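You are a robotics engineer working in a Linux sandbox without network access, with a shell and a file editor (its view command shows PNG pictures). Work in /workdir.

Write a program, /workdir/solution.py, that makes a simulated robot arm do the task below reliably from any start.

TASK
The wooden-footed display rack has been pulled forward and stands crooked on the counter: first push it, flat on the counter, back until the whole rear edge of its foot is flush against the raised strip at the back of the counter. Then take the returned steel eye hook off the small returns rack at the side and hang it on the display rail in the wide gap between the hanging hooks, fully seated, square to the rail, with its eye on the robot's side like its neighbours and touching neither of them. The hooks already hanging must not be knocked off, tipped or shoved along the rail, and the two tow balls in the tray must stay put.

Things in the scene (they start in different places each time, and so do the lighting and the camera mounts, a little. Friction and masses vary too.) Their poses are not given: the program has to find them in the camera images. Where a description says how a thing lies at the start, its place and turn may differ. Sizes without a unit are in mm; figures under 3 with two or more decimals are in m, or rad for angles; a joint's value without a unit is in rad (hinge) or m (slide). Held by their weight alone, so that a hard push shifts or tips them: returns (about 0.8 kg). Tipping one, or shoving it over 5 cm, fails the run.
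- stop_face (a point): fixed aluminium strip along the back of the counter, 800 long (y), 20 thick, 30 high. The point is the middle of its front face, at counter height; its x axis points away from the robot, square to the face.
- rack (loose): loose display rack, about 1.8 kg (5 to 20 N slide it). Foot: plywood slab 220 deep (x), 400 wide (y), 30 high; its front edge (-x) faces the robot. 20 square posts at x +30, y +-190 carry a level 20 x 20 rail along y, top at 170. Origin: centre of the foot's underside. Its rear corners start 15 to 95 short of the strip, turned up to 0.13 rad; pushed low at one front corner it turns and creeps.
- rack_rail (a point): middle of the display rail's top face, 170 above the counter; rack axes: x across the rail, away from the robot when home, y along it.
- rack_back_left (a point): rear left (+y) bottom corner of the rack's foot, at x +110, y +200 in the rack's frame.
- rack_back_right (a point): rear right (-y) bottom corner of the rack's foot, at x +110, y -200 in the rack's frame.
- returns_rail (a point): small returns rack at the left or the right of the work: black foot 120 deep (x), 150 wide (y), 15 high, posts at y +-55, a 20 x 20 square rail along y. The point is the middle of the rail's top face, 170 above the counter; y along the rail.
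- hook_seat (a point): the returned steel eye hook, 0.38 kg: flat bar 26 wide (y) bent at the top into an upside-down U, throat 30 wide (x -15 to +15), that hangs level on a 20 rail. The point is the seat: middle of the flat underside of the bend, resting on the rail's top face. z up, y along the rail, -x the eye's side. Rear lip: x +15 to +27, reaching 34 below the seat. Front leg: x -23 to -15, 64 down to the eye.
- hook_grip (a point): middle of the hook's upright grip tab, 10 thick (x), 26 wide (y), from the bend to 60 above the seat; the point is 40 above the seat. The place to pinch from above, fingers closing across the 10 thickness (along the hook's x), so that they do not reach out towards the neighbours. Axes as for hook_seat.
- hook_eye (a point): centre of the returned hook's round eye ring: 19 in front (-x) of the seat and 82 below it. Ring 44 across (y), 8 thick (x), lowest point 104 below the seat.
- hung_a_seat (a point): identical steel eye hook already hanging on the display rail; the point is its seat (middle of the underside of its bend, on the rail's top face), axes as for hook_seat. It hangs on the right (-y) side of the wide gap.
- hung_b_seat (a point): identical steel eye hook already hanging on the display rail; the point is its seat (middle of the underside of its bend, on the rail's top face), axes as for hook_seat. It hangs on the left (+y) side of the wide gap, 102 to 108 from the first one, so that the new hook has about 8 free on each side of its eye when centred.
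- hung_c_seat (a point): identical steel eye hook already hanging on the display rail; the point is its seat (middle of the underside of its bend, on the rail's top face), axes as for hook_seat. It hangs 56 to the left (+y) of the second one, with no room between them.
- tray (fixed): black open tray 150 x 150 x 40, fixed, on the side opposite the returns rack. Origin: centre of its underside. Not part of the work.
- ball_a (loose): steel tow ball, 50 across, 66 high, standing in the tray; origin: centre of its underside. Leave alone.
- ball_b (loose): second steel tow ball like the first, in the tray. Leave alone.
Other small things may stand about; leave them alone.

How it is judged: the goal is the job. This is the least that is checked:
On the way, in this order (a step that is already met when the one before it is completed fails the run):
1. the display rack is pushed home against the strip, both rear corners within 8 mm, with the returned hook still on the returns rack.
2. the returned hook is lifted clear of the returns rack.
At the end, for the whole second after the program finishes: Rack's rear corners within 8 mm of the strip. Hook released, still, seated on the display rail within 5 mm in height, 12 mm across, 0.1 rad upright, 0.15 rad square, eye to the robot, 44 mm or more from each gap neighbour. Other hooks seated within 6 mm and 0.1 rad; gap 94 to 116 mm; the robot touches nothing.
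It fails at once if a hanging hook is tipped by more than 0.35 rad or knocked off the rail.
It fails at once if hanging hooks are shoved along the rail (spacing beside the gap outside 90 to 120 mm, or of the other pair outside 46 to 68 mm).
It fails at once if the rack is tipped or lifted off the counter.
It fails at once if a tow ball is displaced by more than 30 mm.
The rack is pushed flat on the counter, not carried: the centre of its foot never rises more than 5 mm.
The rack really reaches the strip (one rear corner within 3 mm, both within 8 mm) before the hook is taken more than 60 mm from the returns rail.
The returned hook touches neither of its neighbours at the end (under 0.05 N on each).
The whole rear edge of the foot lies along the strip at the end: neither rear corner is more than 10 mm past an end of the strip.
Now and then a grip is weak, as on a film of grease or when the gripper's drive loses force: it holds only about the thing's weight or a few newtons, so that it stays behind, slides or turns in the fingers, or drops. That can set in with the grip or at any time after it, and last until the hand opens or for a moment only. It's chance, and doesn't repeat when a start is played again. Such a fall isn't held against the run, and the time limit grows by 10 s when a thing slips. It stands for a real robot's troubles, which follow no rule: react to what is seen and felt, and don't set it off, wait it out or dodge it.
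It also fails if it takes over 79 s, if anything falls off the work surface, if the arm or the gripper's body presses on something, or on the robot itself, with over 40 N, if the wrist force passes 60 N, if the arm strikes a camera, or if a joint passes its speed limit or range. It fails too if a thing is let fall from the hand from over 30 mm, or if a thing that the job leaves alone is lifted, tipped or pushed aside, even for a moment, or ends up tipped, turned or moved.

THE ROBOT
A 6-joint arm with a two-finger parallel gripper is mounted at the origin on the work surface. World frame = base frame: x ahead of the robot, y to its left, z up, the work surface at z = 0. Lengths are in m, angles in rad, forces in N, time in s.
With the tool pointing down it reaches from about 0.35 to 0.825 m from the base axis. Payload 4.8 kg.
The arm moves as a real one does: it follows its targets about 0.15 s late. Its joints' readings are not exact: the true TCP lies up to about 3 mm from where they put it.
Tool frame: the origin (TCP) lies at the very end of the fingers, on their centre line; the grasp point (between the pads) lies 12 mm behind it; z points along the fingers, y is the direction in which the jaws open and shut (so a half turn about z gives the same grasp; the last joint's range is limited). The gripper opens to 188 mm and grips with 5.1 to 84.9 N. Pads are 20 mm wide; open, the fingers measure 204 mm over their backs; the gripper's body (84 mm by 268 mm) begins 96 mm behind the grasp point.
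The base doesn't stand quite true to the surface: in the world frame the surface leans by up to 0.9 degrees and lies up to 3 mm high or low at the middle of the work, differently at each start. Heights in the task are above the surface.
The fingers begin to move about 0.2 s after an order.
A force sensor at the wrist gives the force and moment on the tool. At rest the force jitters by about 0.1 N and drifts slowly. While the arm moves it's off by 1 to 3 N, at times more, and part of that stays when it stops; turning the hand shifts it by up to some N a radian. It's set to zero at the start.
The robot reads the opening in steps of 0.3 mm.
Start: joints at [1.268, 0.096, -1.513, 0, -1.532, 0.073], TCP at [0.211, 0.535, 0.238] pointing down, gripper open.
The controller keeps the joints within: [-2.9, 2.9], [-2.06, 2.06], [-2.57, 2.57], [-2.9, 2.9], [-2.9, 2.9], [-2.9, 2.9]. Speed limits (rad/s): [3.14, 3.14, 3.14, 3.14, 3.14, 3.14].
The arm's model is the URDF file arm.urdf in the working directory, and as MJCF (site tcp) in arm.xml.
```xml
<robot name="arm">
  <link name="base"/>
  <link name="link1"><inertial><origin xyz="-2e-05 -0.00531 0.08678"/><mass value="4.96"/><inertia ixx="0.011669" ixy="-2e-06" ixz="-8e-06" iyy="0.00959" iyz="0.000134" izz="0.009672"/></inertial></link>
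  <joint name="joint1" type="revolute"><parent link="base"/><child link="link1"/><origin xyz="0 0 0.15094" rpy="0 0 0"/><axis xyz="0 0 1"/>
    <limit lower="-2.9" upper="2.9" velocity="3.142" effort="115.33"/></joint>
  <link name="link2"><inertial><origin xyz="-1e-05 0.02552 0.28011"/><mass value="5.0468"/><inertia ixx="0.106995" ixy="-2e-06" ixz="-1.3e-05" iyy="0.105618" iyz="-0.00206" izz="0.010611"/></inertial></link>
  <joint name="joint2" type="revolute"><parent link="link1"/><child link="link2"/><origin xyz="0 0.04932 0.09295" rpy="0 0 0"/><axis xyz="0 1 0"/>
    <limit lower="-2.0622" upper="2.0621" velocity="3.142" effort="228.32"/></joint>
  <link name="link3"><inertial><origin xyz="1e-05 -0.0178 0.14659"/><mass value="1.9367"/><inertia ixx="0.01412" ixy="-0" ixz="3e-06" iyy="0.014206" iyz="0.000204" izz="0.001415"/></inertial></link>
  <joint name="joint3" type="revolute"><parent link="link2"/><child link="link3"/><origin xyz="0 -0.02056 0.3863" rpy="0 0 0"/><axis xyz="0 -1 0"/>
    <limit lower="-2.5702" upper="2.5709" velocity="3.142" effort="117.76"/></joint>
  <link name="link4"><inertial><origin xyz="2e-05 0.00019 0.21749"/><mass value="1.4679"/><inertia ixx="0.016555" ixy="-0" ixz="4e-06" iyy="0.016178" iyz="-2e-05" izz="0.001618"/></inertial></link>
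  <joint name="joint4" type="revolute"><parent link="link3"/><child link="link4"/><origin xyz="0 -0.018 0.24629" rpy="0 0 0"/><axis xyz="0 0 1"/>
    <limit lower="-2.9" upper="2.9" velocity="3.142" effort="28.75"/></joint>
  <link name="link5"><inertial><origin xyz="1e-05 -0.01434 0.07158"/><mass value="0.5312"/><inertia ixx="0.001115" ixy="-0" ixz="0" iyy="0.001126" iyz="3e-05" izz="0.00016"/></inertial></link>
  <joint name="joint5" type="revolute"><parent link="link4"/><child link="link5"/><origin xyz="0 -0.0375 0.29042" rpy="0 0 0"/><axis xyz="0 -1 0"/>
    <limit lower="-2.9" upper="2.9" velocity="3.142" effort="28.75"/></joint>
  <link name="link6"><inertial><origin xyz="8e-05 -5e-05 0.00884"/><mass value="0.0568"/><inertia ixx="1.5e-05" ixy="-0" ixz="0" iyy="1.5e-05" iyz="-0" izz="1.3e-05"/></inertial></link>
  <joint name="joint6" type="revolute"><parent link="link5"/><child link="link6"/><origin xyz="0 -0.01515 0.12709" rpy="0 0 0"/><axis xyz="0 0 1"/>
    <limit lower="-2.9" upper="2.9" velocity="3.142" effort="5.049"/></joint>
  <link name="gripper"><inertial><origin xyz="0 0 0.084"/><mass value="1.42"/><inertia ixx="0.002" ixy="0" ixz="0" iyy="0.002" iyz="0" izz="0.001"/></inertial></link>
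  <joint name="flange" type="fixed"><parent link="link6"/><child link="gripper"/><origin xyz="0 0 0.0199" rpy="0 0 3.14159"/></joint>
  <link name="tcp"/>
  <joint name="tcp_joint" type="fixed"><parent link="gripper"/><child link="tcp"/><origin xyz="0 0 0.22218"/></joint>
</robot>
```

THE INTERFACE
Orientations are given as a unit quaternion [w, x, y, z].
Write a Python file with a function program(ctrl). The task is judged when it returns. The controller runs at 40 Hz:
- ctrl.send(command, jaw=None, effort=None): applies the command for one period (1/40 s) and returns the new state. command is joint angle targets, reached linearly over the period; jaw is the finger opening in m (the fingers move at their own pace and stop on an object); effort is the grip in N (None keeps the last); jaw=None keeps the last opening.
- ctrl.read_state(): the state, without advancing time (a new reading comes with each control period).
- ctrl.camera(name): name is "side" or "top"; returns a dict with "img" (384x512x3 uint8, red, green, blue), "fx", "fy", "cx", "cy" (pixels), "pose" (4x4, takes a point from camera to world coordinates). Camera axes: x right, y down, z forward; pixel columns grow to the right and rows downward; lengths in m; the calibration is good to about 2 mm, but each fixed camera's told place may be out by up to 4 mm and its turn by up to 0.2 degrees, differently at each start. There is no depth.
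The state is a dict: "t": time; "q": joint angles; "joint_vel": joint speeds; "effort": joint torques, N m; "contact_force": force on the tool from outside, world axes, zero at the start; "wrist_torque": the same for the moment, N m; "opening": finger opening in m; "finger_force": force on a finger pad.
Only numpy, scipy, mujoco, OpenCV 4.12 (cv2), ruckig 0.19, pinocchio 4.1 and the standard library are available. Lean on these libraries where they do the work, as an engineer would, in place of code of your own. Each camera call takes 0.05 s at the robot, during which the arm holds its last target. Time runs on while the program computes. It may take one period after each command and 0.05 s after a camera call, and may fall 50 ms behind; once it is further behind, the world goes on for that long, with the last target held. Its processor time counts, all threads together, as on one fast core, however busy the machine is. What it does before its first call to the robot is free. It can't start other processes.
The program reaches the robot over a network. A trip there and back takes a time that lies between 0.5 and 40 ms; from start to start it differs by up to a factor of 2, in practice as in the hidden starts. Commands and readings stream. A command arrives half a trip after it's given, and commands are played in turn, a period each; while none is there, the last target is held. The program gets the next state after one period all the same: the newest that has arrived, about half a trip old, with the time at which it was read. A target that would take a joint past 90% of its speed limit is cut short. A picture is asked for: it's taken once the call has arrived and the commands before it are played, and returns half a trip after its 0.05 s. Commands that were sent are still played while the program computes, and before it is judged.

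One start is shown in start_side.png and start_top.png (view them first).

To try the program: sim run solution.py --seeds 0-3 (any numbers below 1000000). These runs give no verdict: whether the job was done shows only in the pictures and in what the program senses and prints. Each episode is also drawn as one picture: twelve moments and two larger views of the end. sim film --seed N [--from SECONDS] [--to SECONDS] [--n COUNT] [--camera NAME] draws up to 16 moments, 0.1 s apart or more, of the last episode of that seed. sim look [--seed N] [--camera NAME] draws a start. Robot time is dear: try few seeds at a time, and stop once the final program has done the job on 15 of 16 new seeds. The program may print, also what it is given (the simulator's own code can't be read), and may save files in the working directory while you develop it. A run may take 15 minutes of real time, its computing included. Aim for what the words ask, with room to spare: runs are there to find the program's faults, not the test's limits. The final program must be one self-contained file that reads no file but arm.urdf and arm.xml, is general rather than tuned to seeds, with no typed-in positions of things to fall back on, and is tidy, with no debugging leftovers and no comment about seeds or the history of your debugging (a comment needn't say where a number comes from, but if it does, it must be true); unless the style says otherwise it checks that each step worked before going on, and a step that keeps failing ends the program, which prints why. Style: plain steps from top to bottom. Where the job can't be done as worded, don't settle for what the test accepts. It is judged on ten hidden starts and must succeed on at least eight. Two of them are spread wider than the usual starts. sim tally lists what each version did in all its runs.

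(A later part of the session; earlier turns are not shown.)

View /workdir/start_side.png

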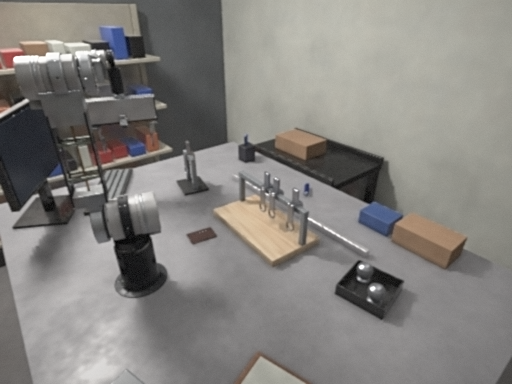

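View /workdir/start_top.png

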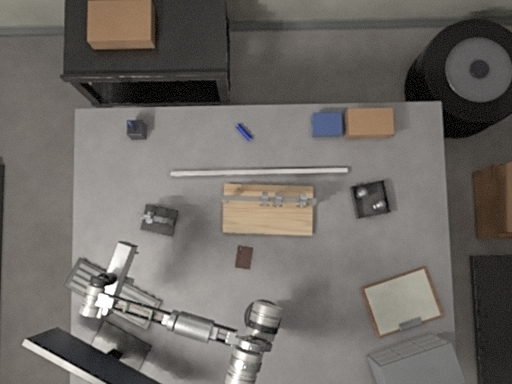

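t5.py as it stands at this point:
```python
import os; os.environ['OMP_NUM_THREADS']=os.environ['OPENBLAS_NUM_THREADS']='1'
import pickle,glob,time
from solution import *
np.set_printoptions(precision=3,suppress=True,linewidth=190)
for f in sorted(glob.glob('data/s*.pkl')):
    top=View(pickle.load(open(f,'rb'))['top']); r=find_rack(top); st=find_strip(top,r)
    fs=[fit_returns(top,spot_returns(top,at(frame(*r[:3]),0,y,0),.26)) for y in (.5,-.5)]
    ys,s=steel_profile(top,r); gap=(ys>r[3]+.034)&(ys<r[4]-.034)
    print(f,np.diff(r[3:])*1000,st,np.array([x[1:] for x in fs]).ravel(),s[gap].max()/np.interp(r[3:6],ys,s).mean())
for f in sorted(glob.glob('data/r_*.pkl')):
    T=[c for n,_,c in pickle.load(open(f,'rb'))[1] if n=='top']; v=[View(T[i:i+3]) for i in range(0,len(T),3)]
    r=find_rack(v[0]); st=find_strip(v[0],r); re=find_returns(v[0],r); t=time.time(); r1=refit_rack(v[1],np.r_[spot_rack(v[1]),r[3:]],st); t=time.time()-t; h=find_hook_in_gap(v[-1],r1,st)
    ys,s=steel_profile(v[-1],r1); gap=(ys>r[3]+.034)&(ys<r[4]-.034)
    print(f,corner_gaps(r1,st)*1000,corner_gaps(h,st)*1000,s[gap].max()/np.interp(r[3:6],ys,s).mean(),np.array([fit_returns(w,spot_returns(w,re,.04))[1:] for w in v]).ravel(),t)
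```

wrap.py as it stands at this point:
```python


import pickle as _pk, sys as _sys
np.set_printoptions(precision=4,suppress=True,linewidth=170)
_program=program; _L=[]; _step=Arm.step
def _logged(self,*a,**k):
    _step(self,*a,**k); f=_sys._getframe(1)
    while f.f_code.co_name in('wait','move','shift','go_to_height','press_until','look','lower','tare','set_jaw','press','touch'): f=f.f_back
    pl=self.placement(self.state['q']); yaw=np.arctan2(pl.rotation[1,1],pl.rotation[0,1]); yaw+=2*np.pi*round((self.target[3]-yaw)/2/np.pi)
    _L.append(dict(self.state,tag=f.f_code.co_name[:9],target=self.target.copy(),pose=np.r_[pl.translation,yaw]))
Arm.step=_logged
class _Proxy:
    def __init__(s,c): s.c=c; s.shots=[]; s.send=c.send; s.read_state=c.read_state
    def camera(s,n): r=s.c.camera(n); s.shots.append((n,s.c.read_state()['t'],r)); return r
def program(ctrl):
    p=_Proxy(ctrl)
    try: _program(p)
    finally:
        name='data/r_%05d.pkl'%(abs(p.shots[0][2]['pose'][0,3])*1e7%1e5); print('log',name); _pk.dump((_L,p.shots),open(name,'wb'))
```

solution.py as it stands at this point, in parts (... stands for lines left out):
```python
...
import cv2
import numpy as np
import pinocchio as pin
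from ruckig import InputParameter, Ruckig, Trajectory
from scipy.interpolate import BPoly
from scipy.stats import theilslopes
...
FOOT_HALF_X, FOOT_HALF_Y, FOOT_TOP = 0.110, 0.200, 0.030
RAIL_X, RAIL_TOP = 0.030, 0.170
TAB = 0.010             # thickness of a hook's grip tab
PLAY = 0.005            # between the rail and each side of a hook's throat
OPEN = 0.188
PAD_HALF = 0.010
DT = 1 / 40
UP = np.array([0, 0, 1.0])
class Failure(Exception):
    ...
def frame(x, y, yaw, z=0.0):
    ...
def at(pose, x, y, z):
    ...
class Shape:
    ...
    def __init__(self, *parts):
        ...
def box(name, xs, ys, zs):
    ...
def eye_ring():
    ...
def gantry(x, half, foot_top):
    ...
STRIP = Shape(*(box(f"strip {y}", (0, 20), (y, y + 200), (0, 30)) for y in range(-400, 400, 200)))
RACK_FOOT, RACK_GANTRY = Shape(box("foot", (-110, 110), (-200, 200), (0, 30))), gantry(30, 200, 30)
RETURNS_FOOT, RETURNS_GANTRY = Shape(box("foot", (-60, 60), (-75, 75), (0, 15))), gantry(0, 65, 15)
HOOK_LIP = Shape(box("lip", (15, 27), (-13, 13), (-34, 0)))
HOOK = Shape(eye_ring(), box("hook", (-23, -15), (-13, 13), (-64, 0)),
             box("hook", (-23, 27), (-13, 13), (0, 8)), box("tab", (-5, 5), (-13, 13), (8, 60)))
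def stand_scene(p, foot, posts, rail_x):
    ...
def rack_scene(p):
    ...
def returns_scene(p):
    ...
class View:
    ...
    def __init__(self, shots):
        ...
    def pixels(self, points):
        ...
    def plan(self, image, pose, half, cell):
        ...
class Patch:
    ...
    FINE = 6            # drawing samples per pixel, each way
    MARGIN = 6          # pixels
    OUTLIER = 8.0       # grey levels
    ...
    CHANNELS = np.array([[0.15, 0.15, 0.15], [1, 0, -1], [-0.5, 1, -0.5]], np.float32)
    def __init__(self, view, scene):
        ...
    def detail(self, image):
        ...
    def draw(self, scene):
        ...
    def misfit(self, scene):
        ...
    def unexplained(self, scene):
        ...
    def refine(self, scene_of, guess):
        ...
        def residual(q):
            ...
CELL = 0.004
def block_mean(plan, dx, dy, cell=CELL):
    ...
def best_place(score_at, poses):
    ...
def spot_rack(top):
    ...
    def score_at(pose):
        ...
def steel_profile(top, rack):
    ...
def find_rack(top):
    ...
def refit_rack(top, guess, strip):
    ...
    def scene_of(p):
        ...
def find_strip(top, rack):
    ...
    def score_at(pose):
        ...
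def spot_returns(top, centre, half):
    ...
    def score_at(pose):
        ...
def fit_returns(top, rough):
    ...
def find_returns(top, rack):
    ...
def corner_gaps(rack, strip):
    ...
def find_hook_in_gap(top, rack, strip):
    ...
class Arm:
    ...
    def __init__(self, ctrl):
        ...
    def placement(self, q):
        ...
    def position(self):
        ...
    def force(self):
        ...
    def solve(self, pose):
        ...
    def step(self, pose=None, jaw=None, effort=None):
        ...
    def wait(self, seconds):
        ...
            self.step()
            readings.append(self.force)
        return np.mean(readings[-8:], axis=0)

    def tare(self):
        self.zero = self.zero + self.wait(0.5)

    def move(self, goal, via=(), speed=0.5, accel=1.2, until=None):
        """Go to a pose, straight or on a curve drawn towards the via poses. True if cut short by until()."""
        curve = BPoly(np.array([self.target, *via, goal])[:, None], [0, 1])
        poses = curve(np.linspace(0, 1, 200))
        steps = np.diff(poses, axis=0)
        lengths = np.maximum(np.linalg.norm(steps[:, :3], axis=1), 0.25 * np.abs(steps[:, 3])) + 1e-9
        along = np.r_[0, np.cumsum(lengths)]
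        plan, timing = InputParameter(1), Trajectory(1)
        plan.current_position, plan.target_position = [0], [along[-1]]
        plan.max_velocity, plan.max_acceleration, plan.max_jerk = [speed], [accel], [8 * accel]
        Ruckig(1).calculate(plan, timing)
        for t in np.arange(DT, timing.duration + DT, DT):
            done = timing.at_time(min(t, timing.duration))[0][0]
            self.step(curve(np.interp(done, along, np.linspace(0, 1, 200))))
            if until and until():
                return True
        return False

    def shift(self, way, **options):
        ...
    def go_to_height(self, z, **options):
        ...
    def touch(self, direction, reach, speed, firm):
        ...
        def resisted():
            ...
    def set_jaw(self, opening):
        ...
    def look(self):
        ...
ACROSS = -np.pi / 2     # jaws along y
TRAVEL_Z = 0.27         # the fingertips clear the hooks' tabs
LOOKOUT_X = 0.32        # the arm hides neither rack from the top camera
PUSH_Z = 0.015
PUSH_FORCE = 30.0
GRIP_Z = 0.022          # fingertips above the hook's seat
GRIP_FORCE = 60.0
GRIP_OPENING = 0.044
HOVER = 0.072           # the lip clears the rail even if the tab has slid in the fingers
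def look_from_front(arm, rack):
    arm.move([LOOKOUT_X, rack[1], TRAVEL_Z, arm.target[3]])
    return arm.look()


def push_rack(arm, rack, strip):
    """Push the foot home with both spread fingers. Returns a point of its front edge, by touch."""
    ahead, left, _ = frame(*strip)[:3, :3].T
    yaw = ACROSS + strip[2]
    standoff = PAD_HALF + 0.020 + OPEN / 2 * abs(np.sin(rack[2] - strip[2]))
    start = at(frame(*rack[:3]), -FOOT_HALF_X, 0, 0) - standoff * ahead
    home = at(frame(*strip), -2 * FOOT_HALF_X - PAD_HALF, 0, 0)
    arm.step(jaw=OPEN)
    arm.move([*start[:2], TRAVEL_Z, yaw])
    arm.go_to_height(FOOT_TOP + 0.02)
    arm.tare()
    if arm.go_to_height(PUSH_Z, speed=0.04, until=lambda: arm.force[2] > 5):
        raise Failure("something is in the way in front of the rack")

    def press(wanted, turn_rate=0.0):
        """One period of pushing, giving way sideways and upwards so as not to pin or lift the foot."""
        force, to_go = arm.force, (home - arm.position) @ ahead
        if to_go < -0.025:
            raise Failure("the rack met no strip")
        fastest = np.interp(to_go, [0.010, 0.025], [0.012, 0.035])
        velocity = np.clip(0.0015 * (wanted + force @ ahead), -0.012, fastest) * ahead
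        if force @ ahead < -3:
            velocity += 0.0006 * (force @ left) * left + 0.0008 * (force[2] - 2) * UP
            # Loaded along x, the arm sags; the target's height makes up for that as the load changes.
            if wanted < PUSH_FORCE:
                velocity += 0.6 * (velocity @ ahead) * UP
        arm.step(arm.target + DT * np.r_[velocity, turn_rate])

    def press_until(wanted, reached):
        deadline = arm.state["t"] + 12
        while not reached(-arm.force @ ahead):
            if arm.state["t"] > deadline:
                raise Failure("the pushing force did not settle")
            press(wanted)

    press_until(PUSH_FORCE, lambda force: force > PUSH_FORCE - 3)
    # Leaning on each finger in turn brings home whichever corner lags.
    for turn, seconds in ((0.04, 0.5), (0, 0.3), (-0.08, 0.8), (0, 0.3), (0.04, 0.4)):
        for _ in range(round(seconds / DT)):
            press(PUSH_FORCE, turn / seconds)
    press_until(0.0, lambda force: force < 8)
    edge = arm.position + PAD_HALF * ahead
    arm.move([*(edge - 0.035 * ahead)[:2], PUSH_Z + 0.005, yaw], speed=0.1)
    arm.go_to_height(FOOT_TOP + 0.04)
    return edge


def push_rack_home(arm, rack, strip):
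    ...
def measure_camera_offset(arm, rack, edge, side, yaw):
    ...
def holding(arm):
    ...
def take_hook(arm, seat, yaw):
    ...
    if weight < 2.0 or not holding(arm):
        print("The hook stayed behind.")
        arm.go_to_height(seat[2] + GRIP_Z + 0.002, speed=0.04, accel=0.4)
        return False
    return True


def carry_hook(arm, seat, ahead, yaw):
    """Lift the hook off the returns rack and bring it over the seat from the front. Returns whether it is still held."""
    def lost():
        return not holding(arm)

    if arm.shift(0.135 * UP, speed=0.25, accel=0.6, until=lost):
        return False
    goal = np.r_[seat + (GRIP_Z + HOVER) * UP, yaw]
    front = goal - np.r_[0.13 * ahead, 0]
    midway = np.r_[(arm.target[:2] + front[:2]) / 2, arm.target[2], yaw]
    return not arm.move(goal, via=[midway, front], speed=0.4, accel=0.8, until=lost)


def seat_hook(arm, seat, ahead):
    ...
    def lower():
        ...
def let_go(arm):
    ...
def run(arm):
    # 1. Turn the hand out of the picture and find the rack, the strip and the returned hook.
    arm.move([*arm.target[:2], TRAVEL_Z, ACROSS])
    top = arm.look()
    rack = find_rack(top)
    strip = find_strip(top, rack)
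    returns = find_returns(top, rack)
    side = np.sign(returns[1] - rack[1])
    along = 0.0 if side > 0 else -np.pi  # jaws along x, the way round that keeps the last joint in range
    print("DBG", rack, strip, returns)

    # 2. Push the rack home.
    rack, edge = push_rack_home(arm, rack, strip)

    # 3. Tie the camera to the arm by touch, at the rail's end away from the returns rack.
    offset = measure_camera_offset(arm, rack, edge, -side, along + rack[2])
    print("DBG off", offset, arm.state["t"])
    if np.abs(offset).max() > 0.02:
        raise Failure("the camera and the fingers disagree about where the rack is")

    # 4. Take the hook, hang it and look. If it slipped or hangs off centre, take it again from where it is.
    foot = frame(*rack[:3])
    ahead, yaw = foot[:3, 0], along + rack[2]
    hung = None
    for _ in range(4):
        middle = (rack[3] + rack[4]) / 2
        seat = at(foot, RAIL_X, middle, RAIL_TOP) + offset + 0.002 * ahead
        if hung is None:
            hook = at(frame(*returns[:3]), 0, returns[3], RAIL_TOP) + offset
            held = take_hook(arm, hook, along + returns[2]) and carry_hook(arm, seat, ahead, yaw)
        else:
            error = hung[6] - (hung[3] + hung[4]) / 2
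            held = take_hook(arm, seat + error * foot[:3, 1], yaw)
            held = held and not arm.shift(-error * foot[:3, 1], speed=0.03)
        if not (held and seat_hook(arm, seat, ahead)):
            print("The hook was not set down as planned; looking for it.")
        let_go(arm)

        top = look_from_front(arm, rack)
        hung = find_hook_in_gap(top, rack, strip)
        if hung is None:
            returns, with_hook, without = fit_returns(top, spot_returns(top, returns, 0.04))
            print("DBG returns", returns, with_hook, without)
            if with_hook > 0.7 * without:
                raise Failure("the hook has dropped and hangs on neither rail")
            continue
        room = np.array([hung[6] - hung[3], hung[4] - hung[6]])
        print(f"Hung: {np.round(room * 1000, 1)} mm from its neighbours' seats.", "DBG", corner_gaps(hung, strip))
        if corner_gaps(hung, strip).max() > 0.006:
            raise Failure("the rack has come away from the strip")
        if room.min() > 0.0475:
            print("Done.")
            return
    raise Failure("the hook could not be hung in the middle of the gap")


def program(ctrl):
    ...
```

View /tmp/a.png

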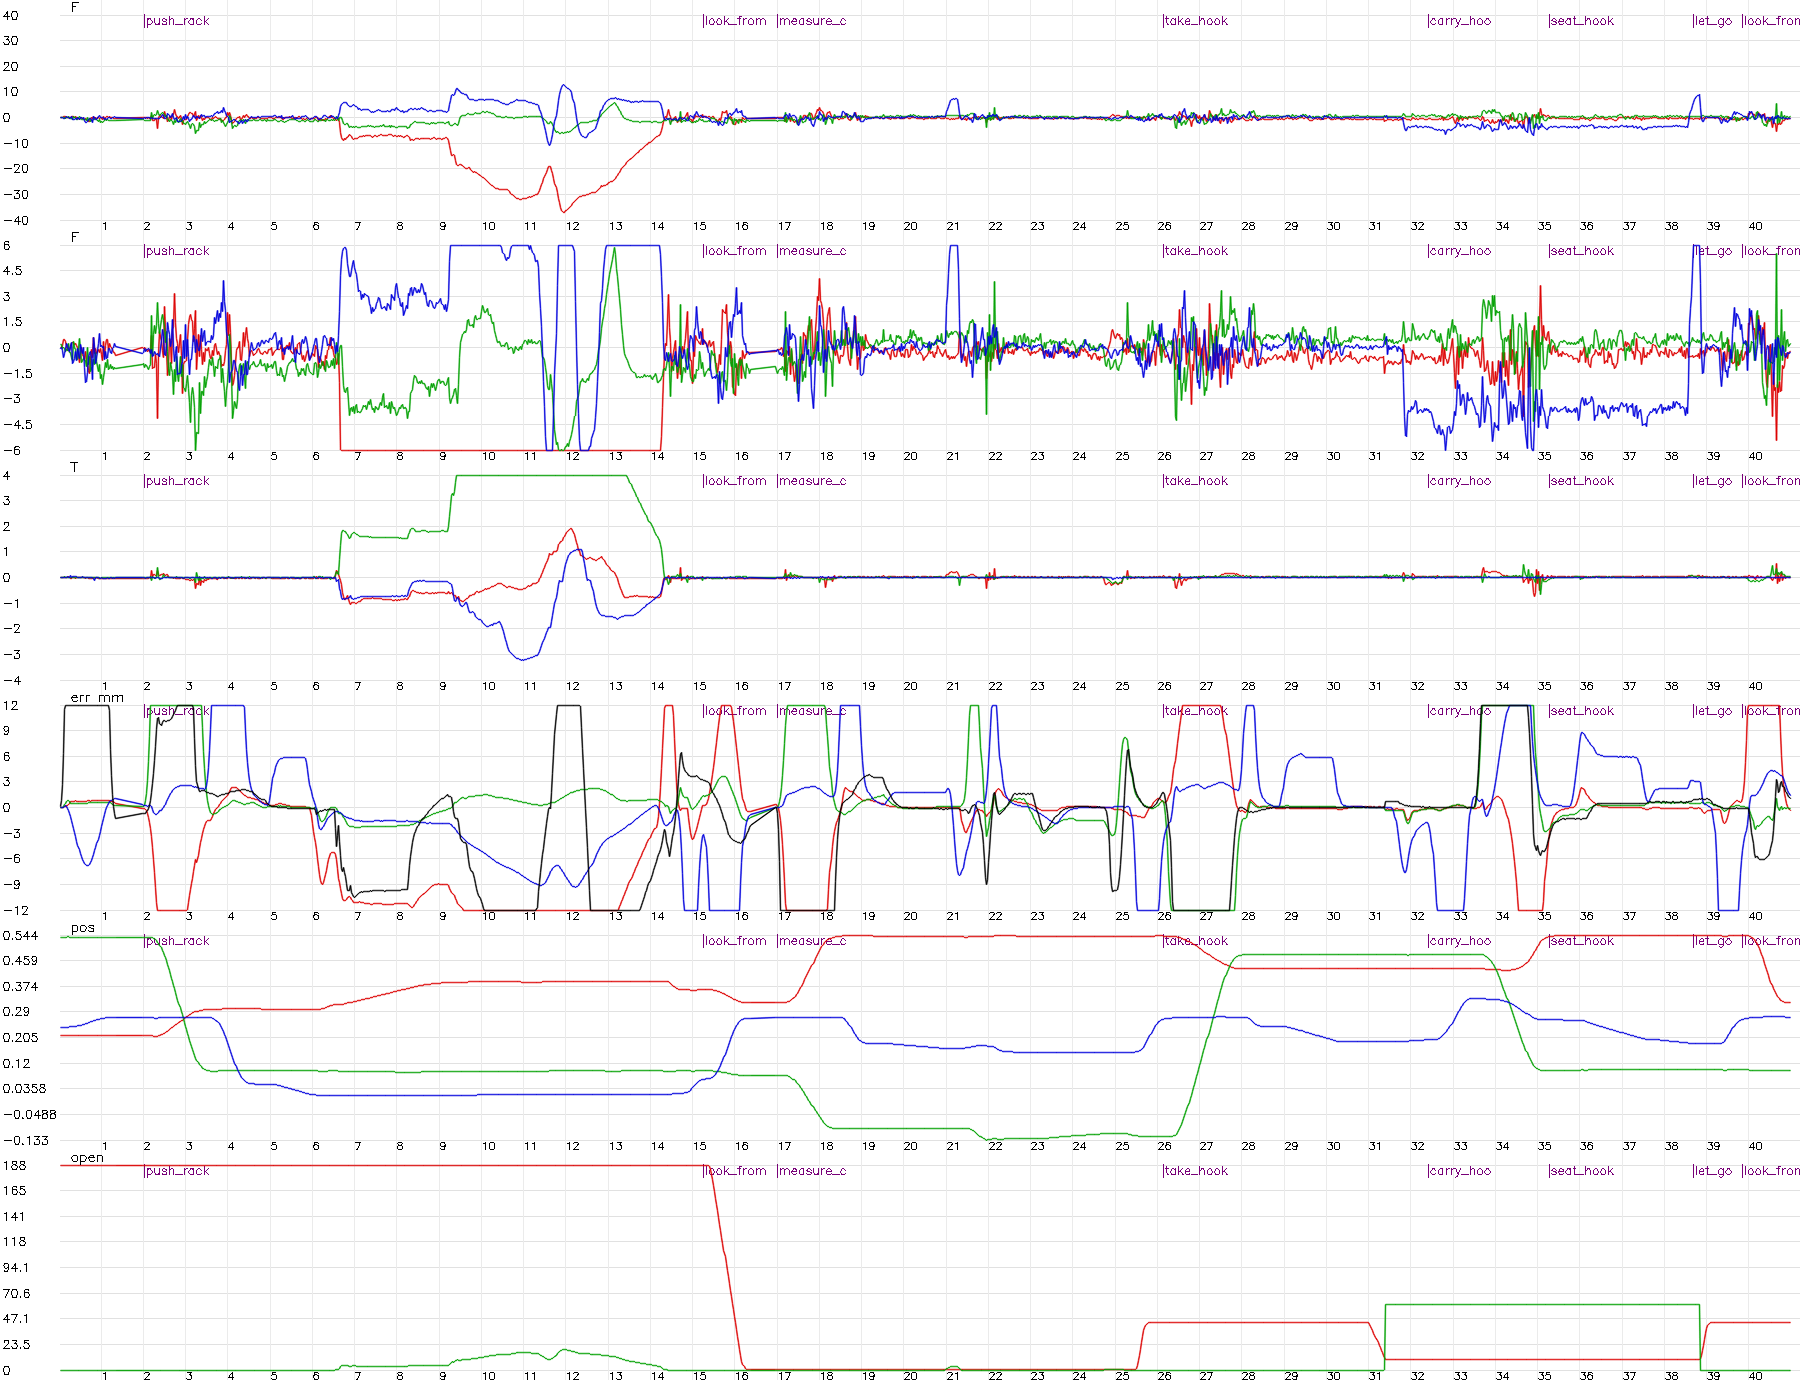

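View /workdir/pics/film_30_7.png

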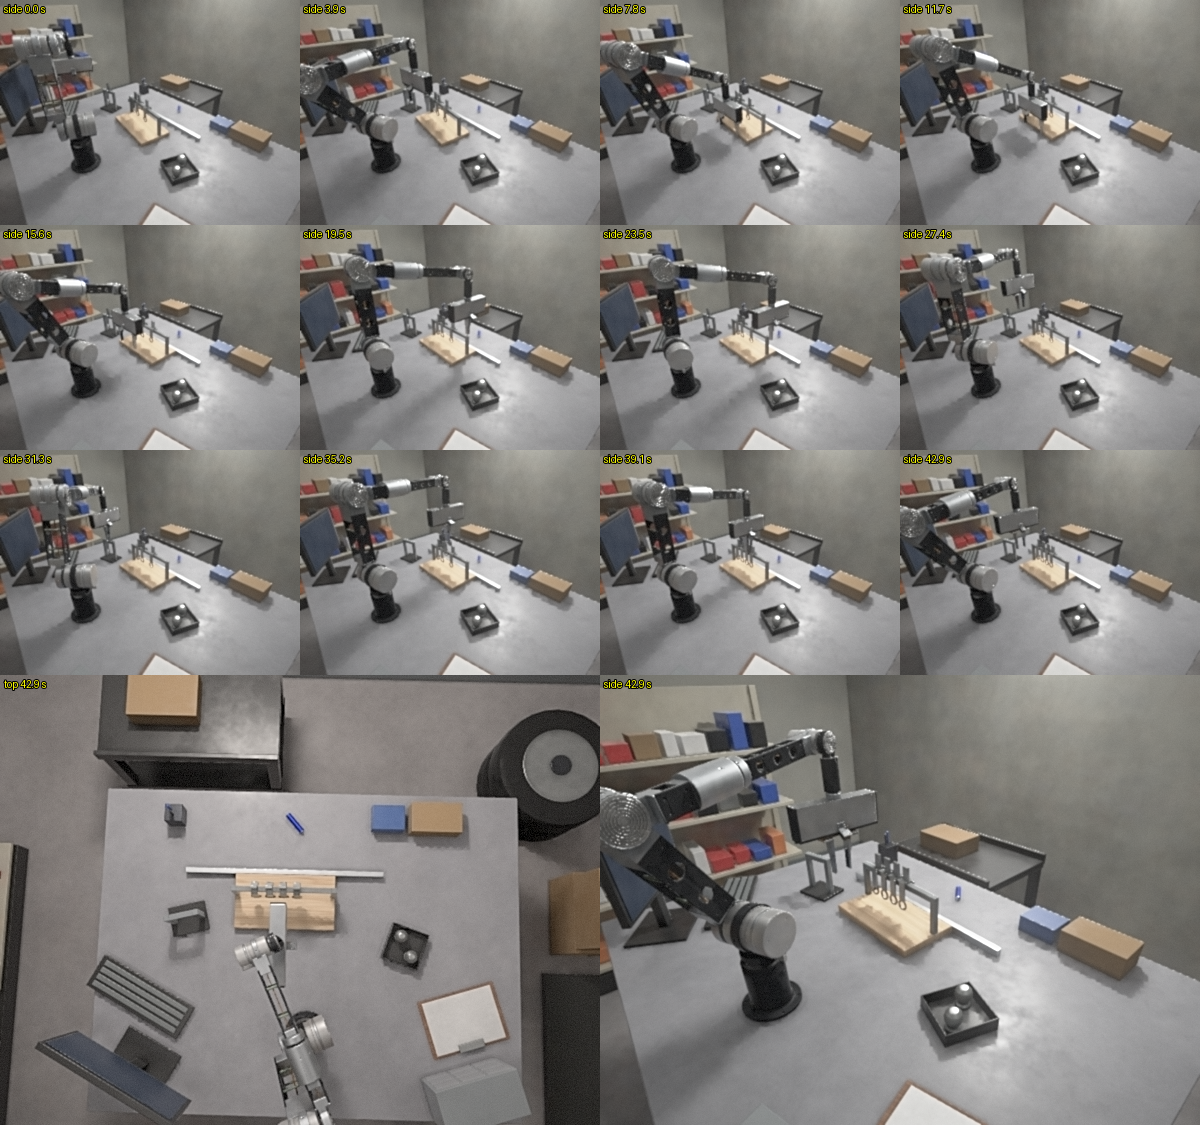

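```bash
cd /workdir; python - <<'E'
import pickle,glob,numpy as np
for f in sorted(glob.glob('data/r_*.pkl')):
    L=pickle.load(open(f,'rb'))[0]; v=np.abs([l['joint_vel'] for l in L]); i,j=np.unravel_index(v.argmax(),v.shape); print(f,round(v.max(),2),j+1,L[i]['tag'],L[i]['t'],'minFz push',round(min(l['contact_force'][2] for l in L if l['tag']=='push_rack'),1), np.abs([l['q'] for l in L]).max(0).round(2))
s=open('solution.py').read()
a=s.index("    def press(wanted, turn_rate"); b=s.index("    edge = arm.position + PAD_HALF")
s=s[:a]+'''    def press(wanted, moment=None):
        """One period of pushing. The hand gives way sideways and in height, so as not to pin or lift the foot.

        With a moment given, the hand turns until it feels that moment about the vertical."""
        force, to_go = arm.force, (home - arm.position) @ ahead
        if to_go < -0.025:
            raise Failure("the rack met no strip")
        fastest = np.interp(to_go, [0.010, 0.025], [0.012, 0.035])
        forward = np.clip(0.0015 * (wanted + force @ ahead), -0.012, fastest)
        velocity, turn = forward * ahead, 0.0
        if force @ ahead < -3:
            downforce = 2 if moment is None else 6
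            # Pushing makes the arm sag, so the target comes down again as the hand backs off.
            rise = 0.0008 * (force[2] - downforce) + 0.6 * min(forward, 0)
            velocity += 0.0006 * (force @ left) * left + rise * UP
        if moment is not None:
            turn = np.clip(0.03 * (arm.state["wrist_torque"][2] - moment), -0.06, 0.06)
        arm.step(arm.target + DT * np.r_[velocity, turn])

    def press_until(wanted, reached):
        deadline = arm.state["t"] + 12
        while not reached(-arm.force @ ahead):
            if arm.state["t"] > deadline:
                raise Failure("the pushing force did not settle")
            press(wanted)

    press_until(PUSH_FORCE, lambda force: force > PUSH_FORCE - 3)
    # Leaning on each finger in turn brings home whichever corner lags.
    lean = np.copysign(2.0, arm.state["wrist_torque"][2])
    for moment, seconds in ((lean, 0.6), (-lean, 1.6), (0.0, 0.5)):
        for _ in range(round(seconds / DT)):
            press(PUSH_FORCE, moment)
    press_until(0.0, lambda force: force < 8)
'''+s[b:]
s=s.replace("arm.move([LOOKOUT_X, rack[1], TRAVEL_Z, arm.target[3]])","arm.move([LOOKOUT_X, rack[1], TRAVEL_Z, ACROSS])")
s=s.replace("0.25 * np.abs(steps[:, 3])","0.3 * np.abs(steps[:, 3])").replace("speed=0.5, accel=1.2, until=None","speed=0.45, accel=1.2, until=None")
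open('solution.py','w').write(s)
E
cat > inj.py <<'E'

_MODE='@MODE@'; _st={'n':0,'k':0,'done':False}
_inner=Arm.step
def _tag():
    f=_sys._getframe(2)
    while f and f.f_code.co_name not in('take_hook','carry_hook','seat_hook','let_go'): f=f.f_back
    return f.f_code.co_name if f else ''
def _inj(self,pose=None,jaw=None,effort=None):
    tag=_tag()
    if tag=='let_go': _st['done']=True
    if not _st['done']:
        if _MODE=='behind' and tag=='take_hook' and jaw is not None: jaw=max(jaw,0.0125)
        at_={'lift':('carry_hook',8),'slide':('carry_hook',50),'transit':('carry_hook',70),'late':('carry_hook',90),'seat':('seat_hook',25)}.get(_MODE)
        if at_ and tag==at_[0]:
            _st['n']+=1; k=_st['n']-at_[1]
            if k==0: jaw=0.0105 if _MODE=='slide' else 0.013
            if k==(2 if _MODE=='slide' else 10): jaw=0.0
    _inner(self,pose,jaw,effort)
Arm.step=_inj
_carry=carry_hook
if _MODE=='xerr':
    def carry_hook(arm,seat,ahead,yaw): return _carry(arm,seat-0.011*ahead,ahead,yaw)
if _MODE=='yerr':
    def carry_hook(arm,seat,ahead,yaw): return _carry(arm,seat+[0,0.0075,0],ahead,yaw)
E
sed -i "s/'press_until',/'press_until','_inj',/" wrap.py
inj(){ cat solution.py wrap.py inj.py | sed "s/@MODE@/$1/" > dev_$1.py; sim run dev_$1.py --seeds $2 | grep -v 'DBG \[ 0'; }
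inj behind 12; inj lift 13; inj slide 14; inj seat 15; inj xerr 16; inj yerr 17;  inj transit 18
```

```text
data/r_12536.pkl 2.4 6 measure_c 16.5167 minFz push -14.5 [1.27 0.53 2.28 0.01 1.72 1.87]
data/r_37649.pkl 2.13 6 measure_c 16.825 minFz push -13.6 [1.27 0.49 2.27 0.02 1.74 2.13]
data/r_44379.pkl 2.34 6 measure_c 18.2167 minFz push -4.1 [1.27 0.58 2.31 0.01 1.71 1.92]
data/r_48550.pkl 2.29 6 measure_c 16.7417 minFz push -13.4 [1.27 0.51 2.24 0.01 1.7  1.95]
data/r_51785.pkl 2.2 6 measure_c 18.4667 minFz push -6.1 [1.27 0.54 2.25 0.01 1.72 2.  ]
data/r_62774.pkl 2.27 6 measure_c 18.7917 minFz push -9.2 [1.27 0.59 2.21 0.01 1.76 1.93]
data/r_65615.pkl 2.16 6 measure_c 17.3333 minFz push -7.3 [1.27 0.58 2.2  0.01 1.71 2.02]
data/r_67228.pkl 2.67 6 measure_c 17.7083 minFz push -10.7 [1.27 0.52 2.27 0.02 1.77 1.66]
data/r_71619.pkl 2.58 6 measure_c 17.675 minFz push -11.1 [1.27 0.62 2.46 0.01 1.74 1.73]
data/r_83785.pkl 2.29 6 measure_c 17.5167 minFz push -8.7 [1.27 0.59 2.18 0.01 1.77 1.94]
data/r_93331.pkl 2.47 6 measure_c 16.4167 minFz push -15.3 [1.27 0.65 2.44 0.01 1.79 1.94]
data/r_94133.pkl 2.53 6 measure_c 18.5833 minFz push -11.8 [1.27 0.57 2.42 0.01 1.75 1.76]
seed 12: ran (52.85 s, 1.27 s of it while the program computed)
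  peaks (forces smoothed over 0.04 s; joint_speed as a share of its limit): {'wrist_N': 30.57, 'joint_speed': 0.59}
  printed:
    Pushed: the rear corners look [1.4 0.8] mm from the strip.
    DBG off [-0.0024 -0.0022  0.0027] 26.3583
    DBG weight 0.2835049104067384
    The hook stayed behind.
    The hook was not set down as planned; looking for it.
    DBG returns [ 0.4889  0.388  -0.1649  0.0021] 0.14749736 0.51199013
    DBG weight 3.887109839907301
    DBG early 0.004301444443275182 [-0.3     0.5926  5.9825]
    Hung: [53.  50.2] mm from its neighbours' seats. DBG [0.0014 0.0008]
    Done.
    log data/r_30197.pkl
seed 12 drawn, picture: /workdir/pics/film_31_12.png
1 run
seed 13: ran (53.63 s, 1.26 s of it while the program computed)
  peaks (forces smoothed over 0.04 s; joint_speed as a share of its limit): {'wrist_N': 31.73, 'joint_speed': 0.62}
  printed:
    Pushed: the rear corners look [-0.3  1.4] mm from the strip.
    DBG off [-0.0048 -0.001  -0.0023] 27.0333
    DBG weight 3.9528620843207025
    The hook was not set down as planned; looking for it.
    DBG returns [ 0.4449 -0.4599 -0.0085 -0.0131] 0.10805354 0.40778738
    DBG weight 3.804529100570948
    DBG early -7.650224838606778e-05 [0.1874 0.0243 2.8065]
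    Hung: [53.2 52.4] mm from its neighbours' seats. DBG [-0.0005  0.0016]
    Done.
    log data/r_86896.pkl
seed 13 drawn, picture: /workdir/pics/film_32_13.png
1 run
seed 14: ran (43.49 s, 1.17 s of it while the program computed)
  peaks (forces smoothed over 0.04 s; joint_speed as a share of its limit): {'wrist_N': 30.77, 'joint_speed': 0.52}
  printed:
    Pushed: the rear corners look [4.2 4. ] mm from the strip.
    DBG off [ 0.0064 -0.0013 -0.0026] 26.8917
    DBG weight 4.07197474524449
    DBG early 0.008304986529969804 [ 0.1061 -0.3817  4.0394]
    Hung: [52.3 51.5] mm from its neighbours' seats. DBG [0.0027 0.0017]
    Done.
    log data/r_04146.pkl
seed 14 drawn, picture: /workdir/pics/film_33_14.png
1 run
seed 15: ran (46.08 s, 1.23 s of it while the program computed)
  peaks (forces smoothed over 0.04 s; joint_speed as a share of its limit): {'wrist_N': 31.8, 'joint_speed': 0.56}
  printed:
    Pushed: the rear corners look [2.2 1.6] mm from the strip.
    DBG off [ 0.0051 -0.0052 -0.0073] 27.9583
    DBG weight 3.7204157733667103
    DBG early 0.07160379762973157 [-0.5949 -0.5819  3.9965]
    The hook met something 72 mm early.
    The hook was not set down as planned; looking for it.
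    Hung: [56.7 48.6] mm from its neighbours' seats. DBG [0.0021 0.0014]
    Done.
    log data/r_48386.pkl
seed 15 drawn, picture: /workdir/pics/film_34_15.png
1 run
seed 16: ran (47.21 s, 1.16 s of it while the program computed)
  peaks (forces smoothed over 0.04 s; joint_speed as a share of its limit): {'wrist_N': 30.66, 'joint_speed': 0.58}
  printed:
    Pushed: the rear corners look [-0.3  0.3] mm from the strip.
    DBG off [0.0003 0.0079 0.    ] 26.4417
    DBG weight 3.9144307816994277
    DBG early 0.032058330085020376 [-1.3675  0.6412  6.644 ]
    The hook met something 32 mm early.
    Hung: [56.7 49.7] mm from its neighbours' seats. DBG [-0.001  -0.0001]
    Done.
    log data/r_21705.pkl
seed 16 drawn, picture: /workdir/pics/film_35_16.png
1 run
seed 17: ran (55.88 s, 1.61 s of it while the program computed)
  peaks (forces smoothed over 0.04 s; joint_speed as a share of its limit): {'wrist_N': 31.01, 'joint_speed': 0.59}
  printed:
    Pushed: the rear corners look [0.5 0.6] mm from the strip.
    DBG off [ 0.0058 -0.0075 -0.0027] 27.0
    DBG weight 4.017848112485065
    DBG early -0.0034541782287581813 [0.2498 0.6573 5.1102]
    Hung: [58. 46.] mm from its neighbours' seats. DBG [0.0001 0.0005]
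    DBG weight 3.67003305150216
    DBG early -3.189734310013459e-05 [-0.0052  0.373   5.6992]
    Hung: [52.2 52.4] mm from its neighbours' seats. DBG [0.0001 0.0004]
    Done.
    log data/r_62830.pkl
seed 17 drawn, picture: /workdir/pics/film_36_17.png
1 run
seed 18: ran (39.18 s, 0.81 s of it while the program computed)
  peaks (forces smoothed over 0.04 s; joint_speed as a share of its limit): {'wrist_N': 30.81, 'joint_speed': 0.6}
  printed:
    Pushed: the rear corners look [1.2 2.6] mm from the strip.
    DBG off [ 0.0005 -0.0032  0.0006] 26.7583
    DBG weight 3.7618618200336007
    The hook was not set down as planned; looking for it.
    DBG returns [ 0.3599  0.3022  0.0706 -0.0316] 0.24664459 0.19214499
    Stopped: the hook has dropped and hangs on neither rail
    log data/r_64303.pkl
seed 18 drawn, picture: /workdir/pics/film_37_18.png
1 run
```

View /workdir/pics/film_37_18.png

```bash
cd /workdir; python plot.py data/r_04146.pkl /tmp/a.png 5 18; cat > t6.py <<'E'
import pickle,sys,cv2
from solution import *
np.set_printoptions(precision=4,suppress=True,linewidth=190)
ims=[]
for f in sys.argv[1:]:
    T=[c for n,_,c in pickle.load(open(f'data/r_{f}.pkl','rb'))[1] if n=='top']; v=[View(T[i:i+3]) for i in range(0,len(T),3)]
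    r=find_rack(v[0]); st=find_strip(v[0],r); r1=refit_rack(v[1],np.r_[spot_rack(v[1]),r[3:]],st); print(st,r1)
    pose=frame(*st)@frame(-.1,r1[1]-st[1],0,.03)
    for w in (v[0],v[1],v[-1]):
        im=w.plan(w.img,pose,(.16,.3),.001)[0][::-1,::-1,::-1].copy(); im=np.clip((im-60)*1.6,0,255).astype(np.uint8); im[60,::4]=im[40,::4]=im[280,::4]=(0,0,255); ims.append(im)
cv2.imwrite('/tmp/b.png',np.vstack([np.hstack(ims[i:i+3]) for i in range(0,len(ims),3)]))
E
python t6.py 04146 48386 64303
```

View /tmp/a.png

View /tmp/b.png

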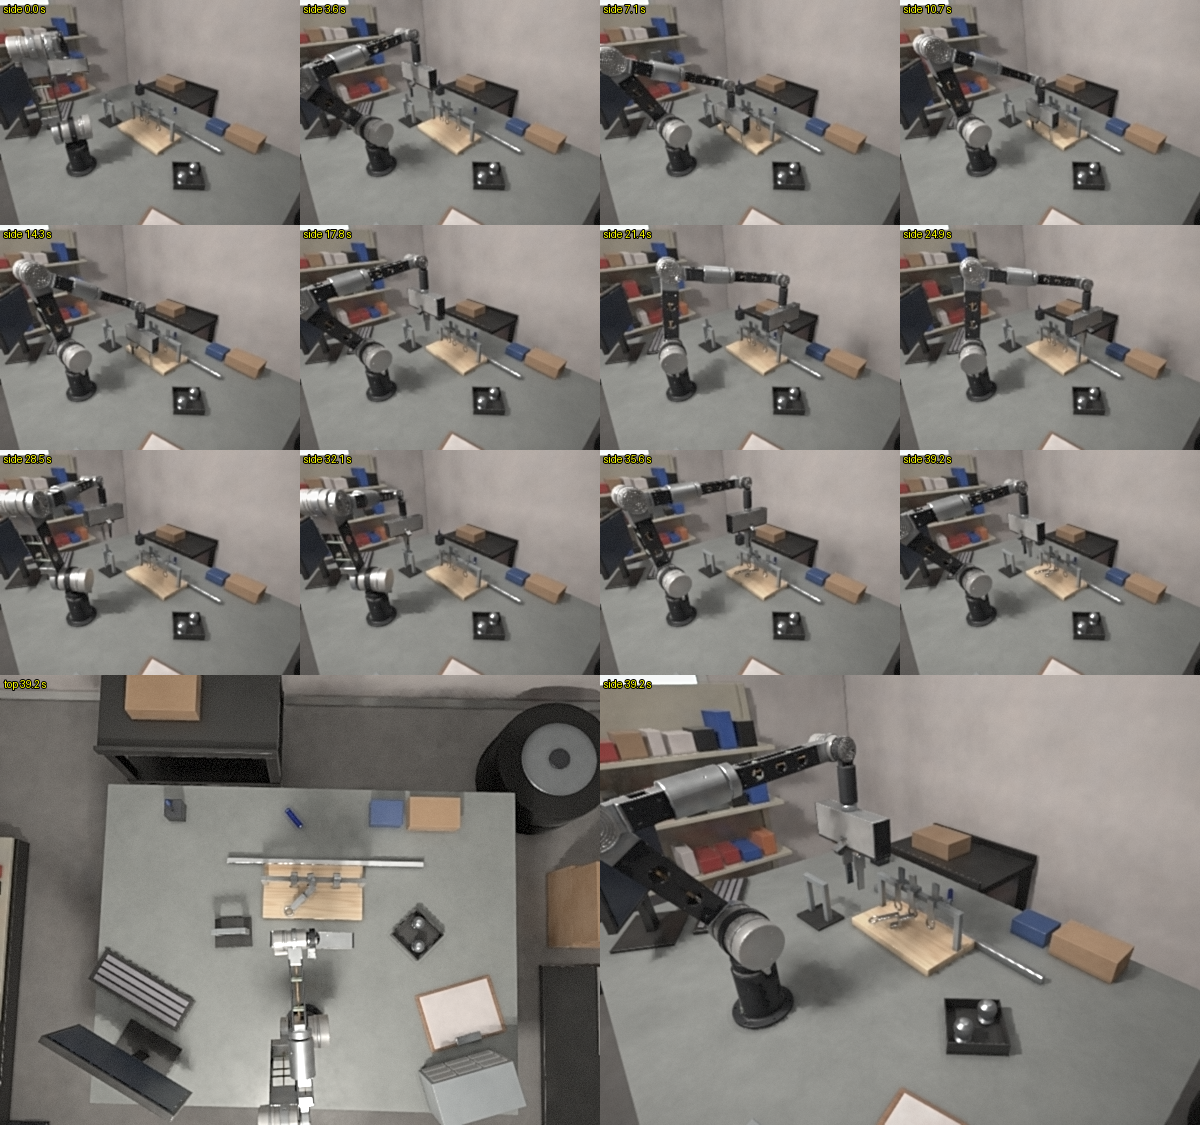

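```text
[0.6616 0.072  0.0025] [ 0.5475  0.0846  0.003  -0.0861  0.0155  0.0712]
[ 0.6667 -0.0893 -0.0003] [ 0.5548 -0.084   0.0013 -0.091   0.0144  0.07  ]
[ 0.6438 -0.0632  0.0021] [ 0.5318 -0.0148 -0.0014 -0.0881  0.0176  0.0728]
```

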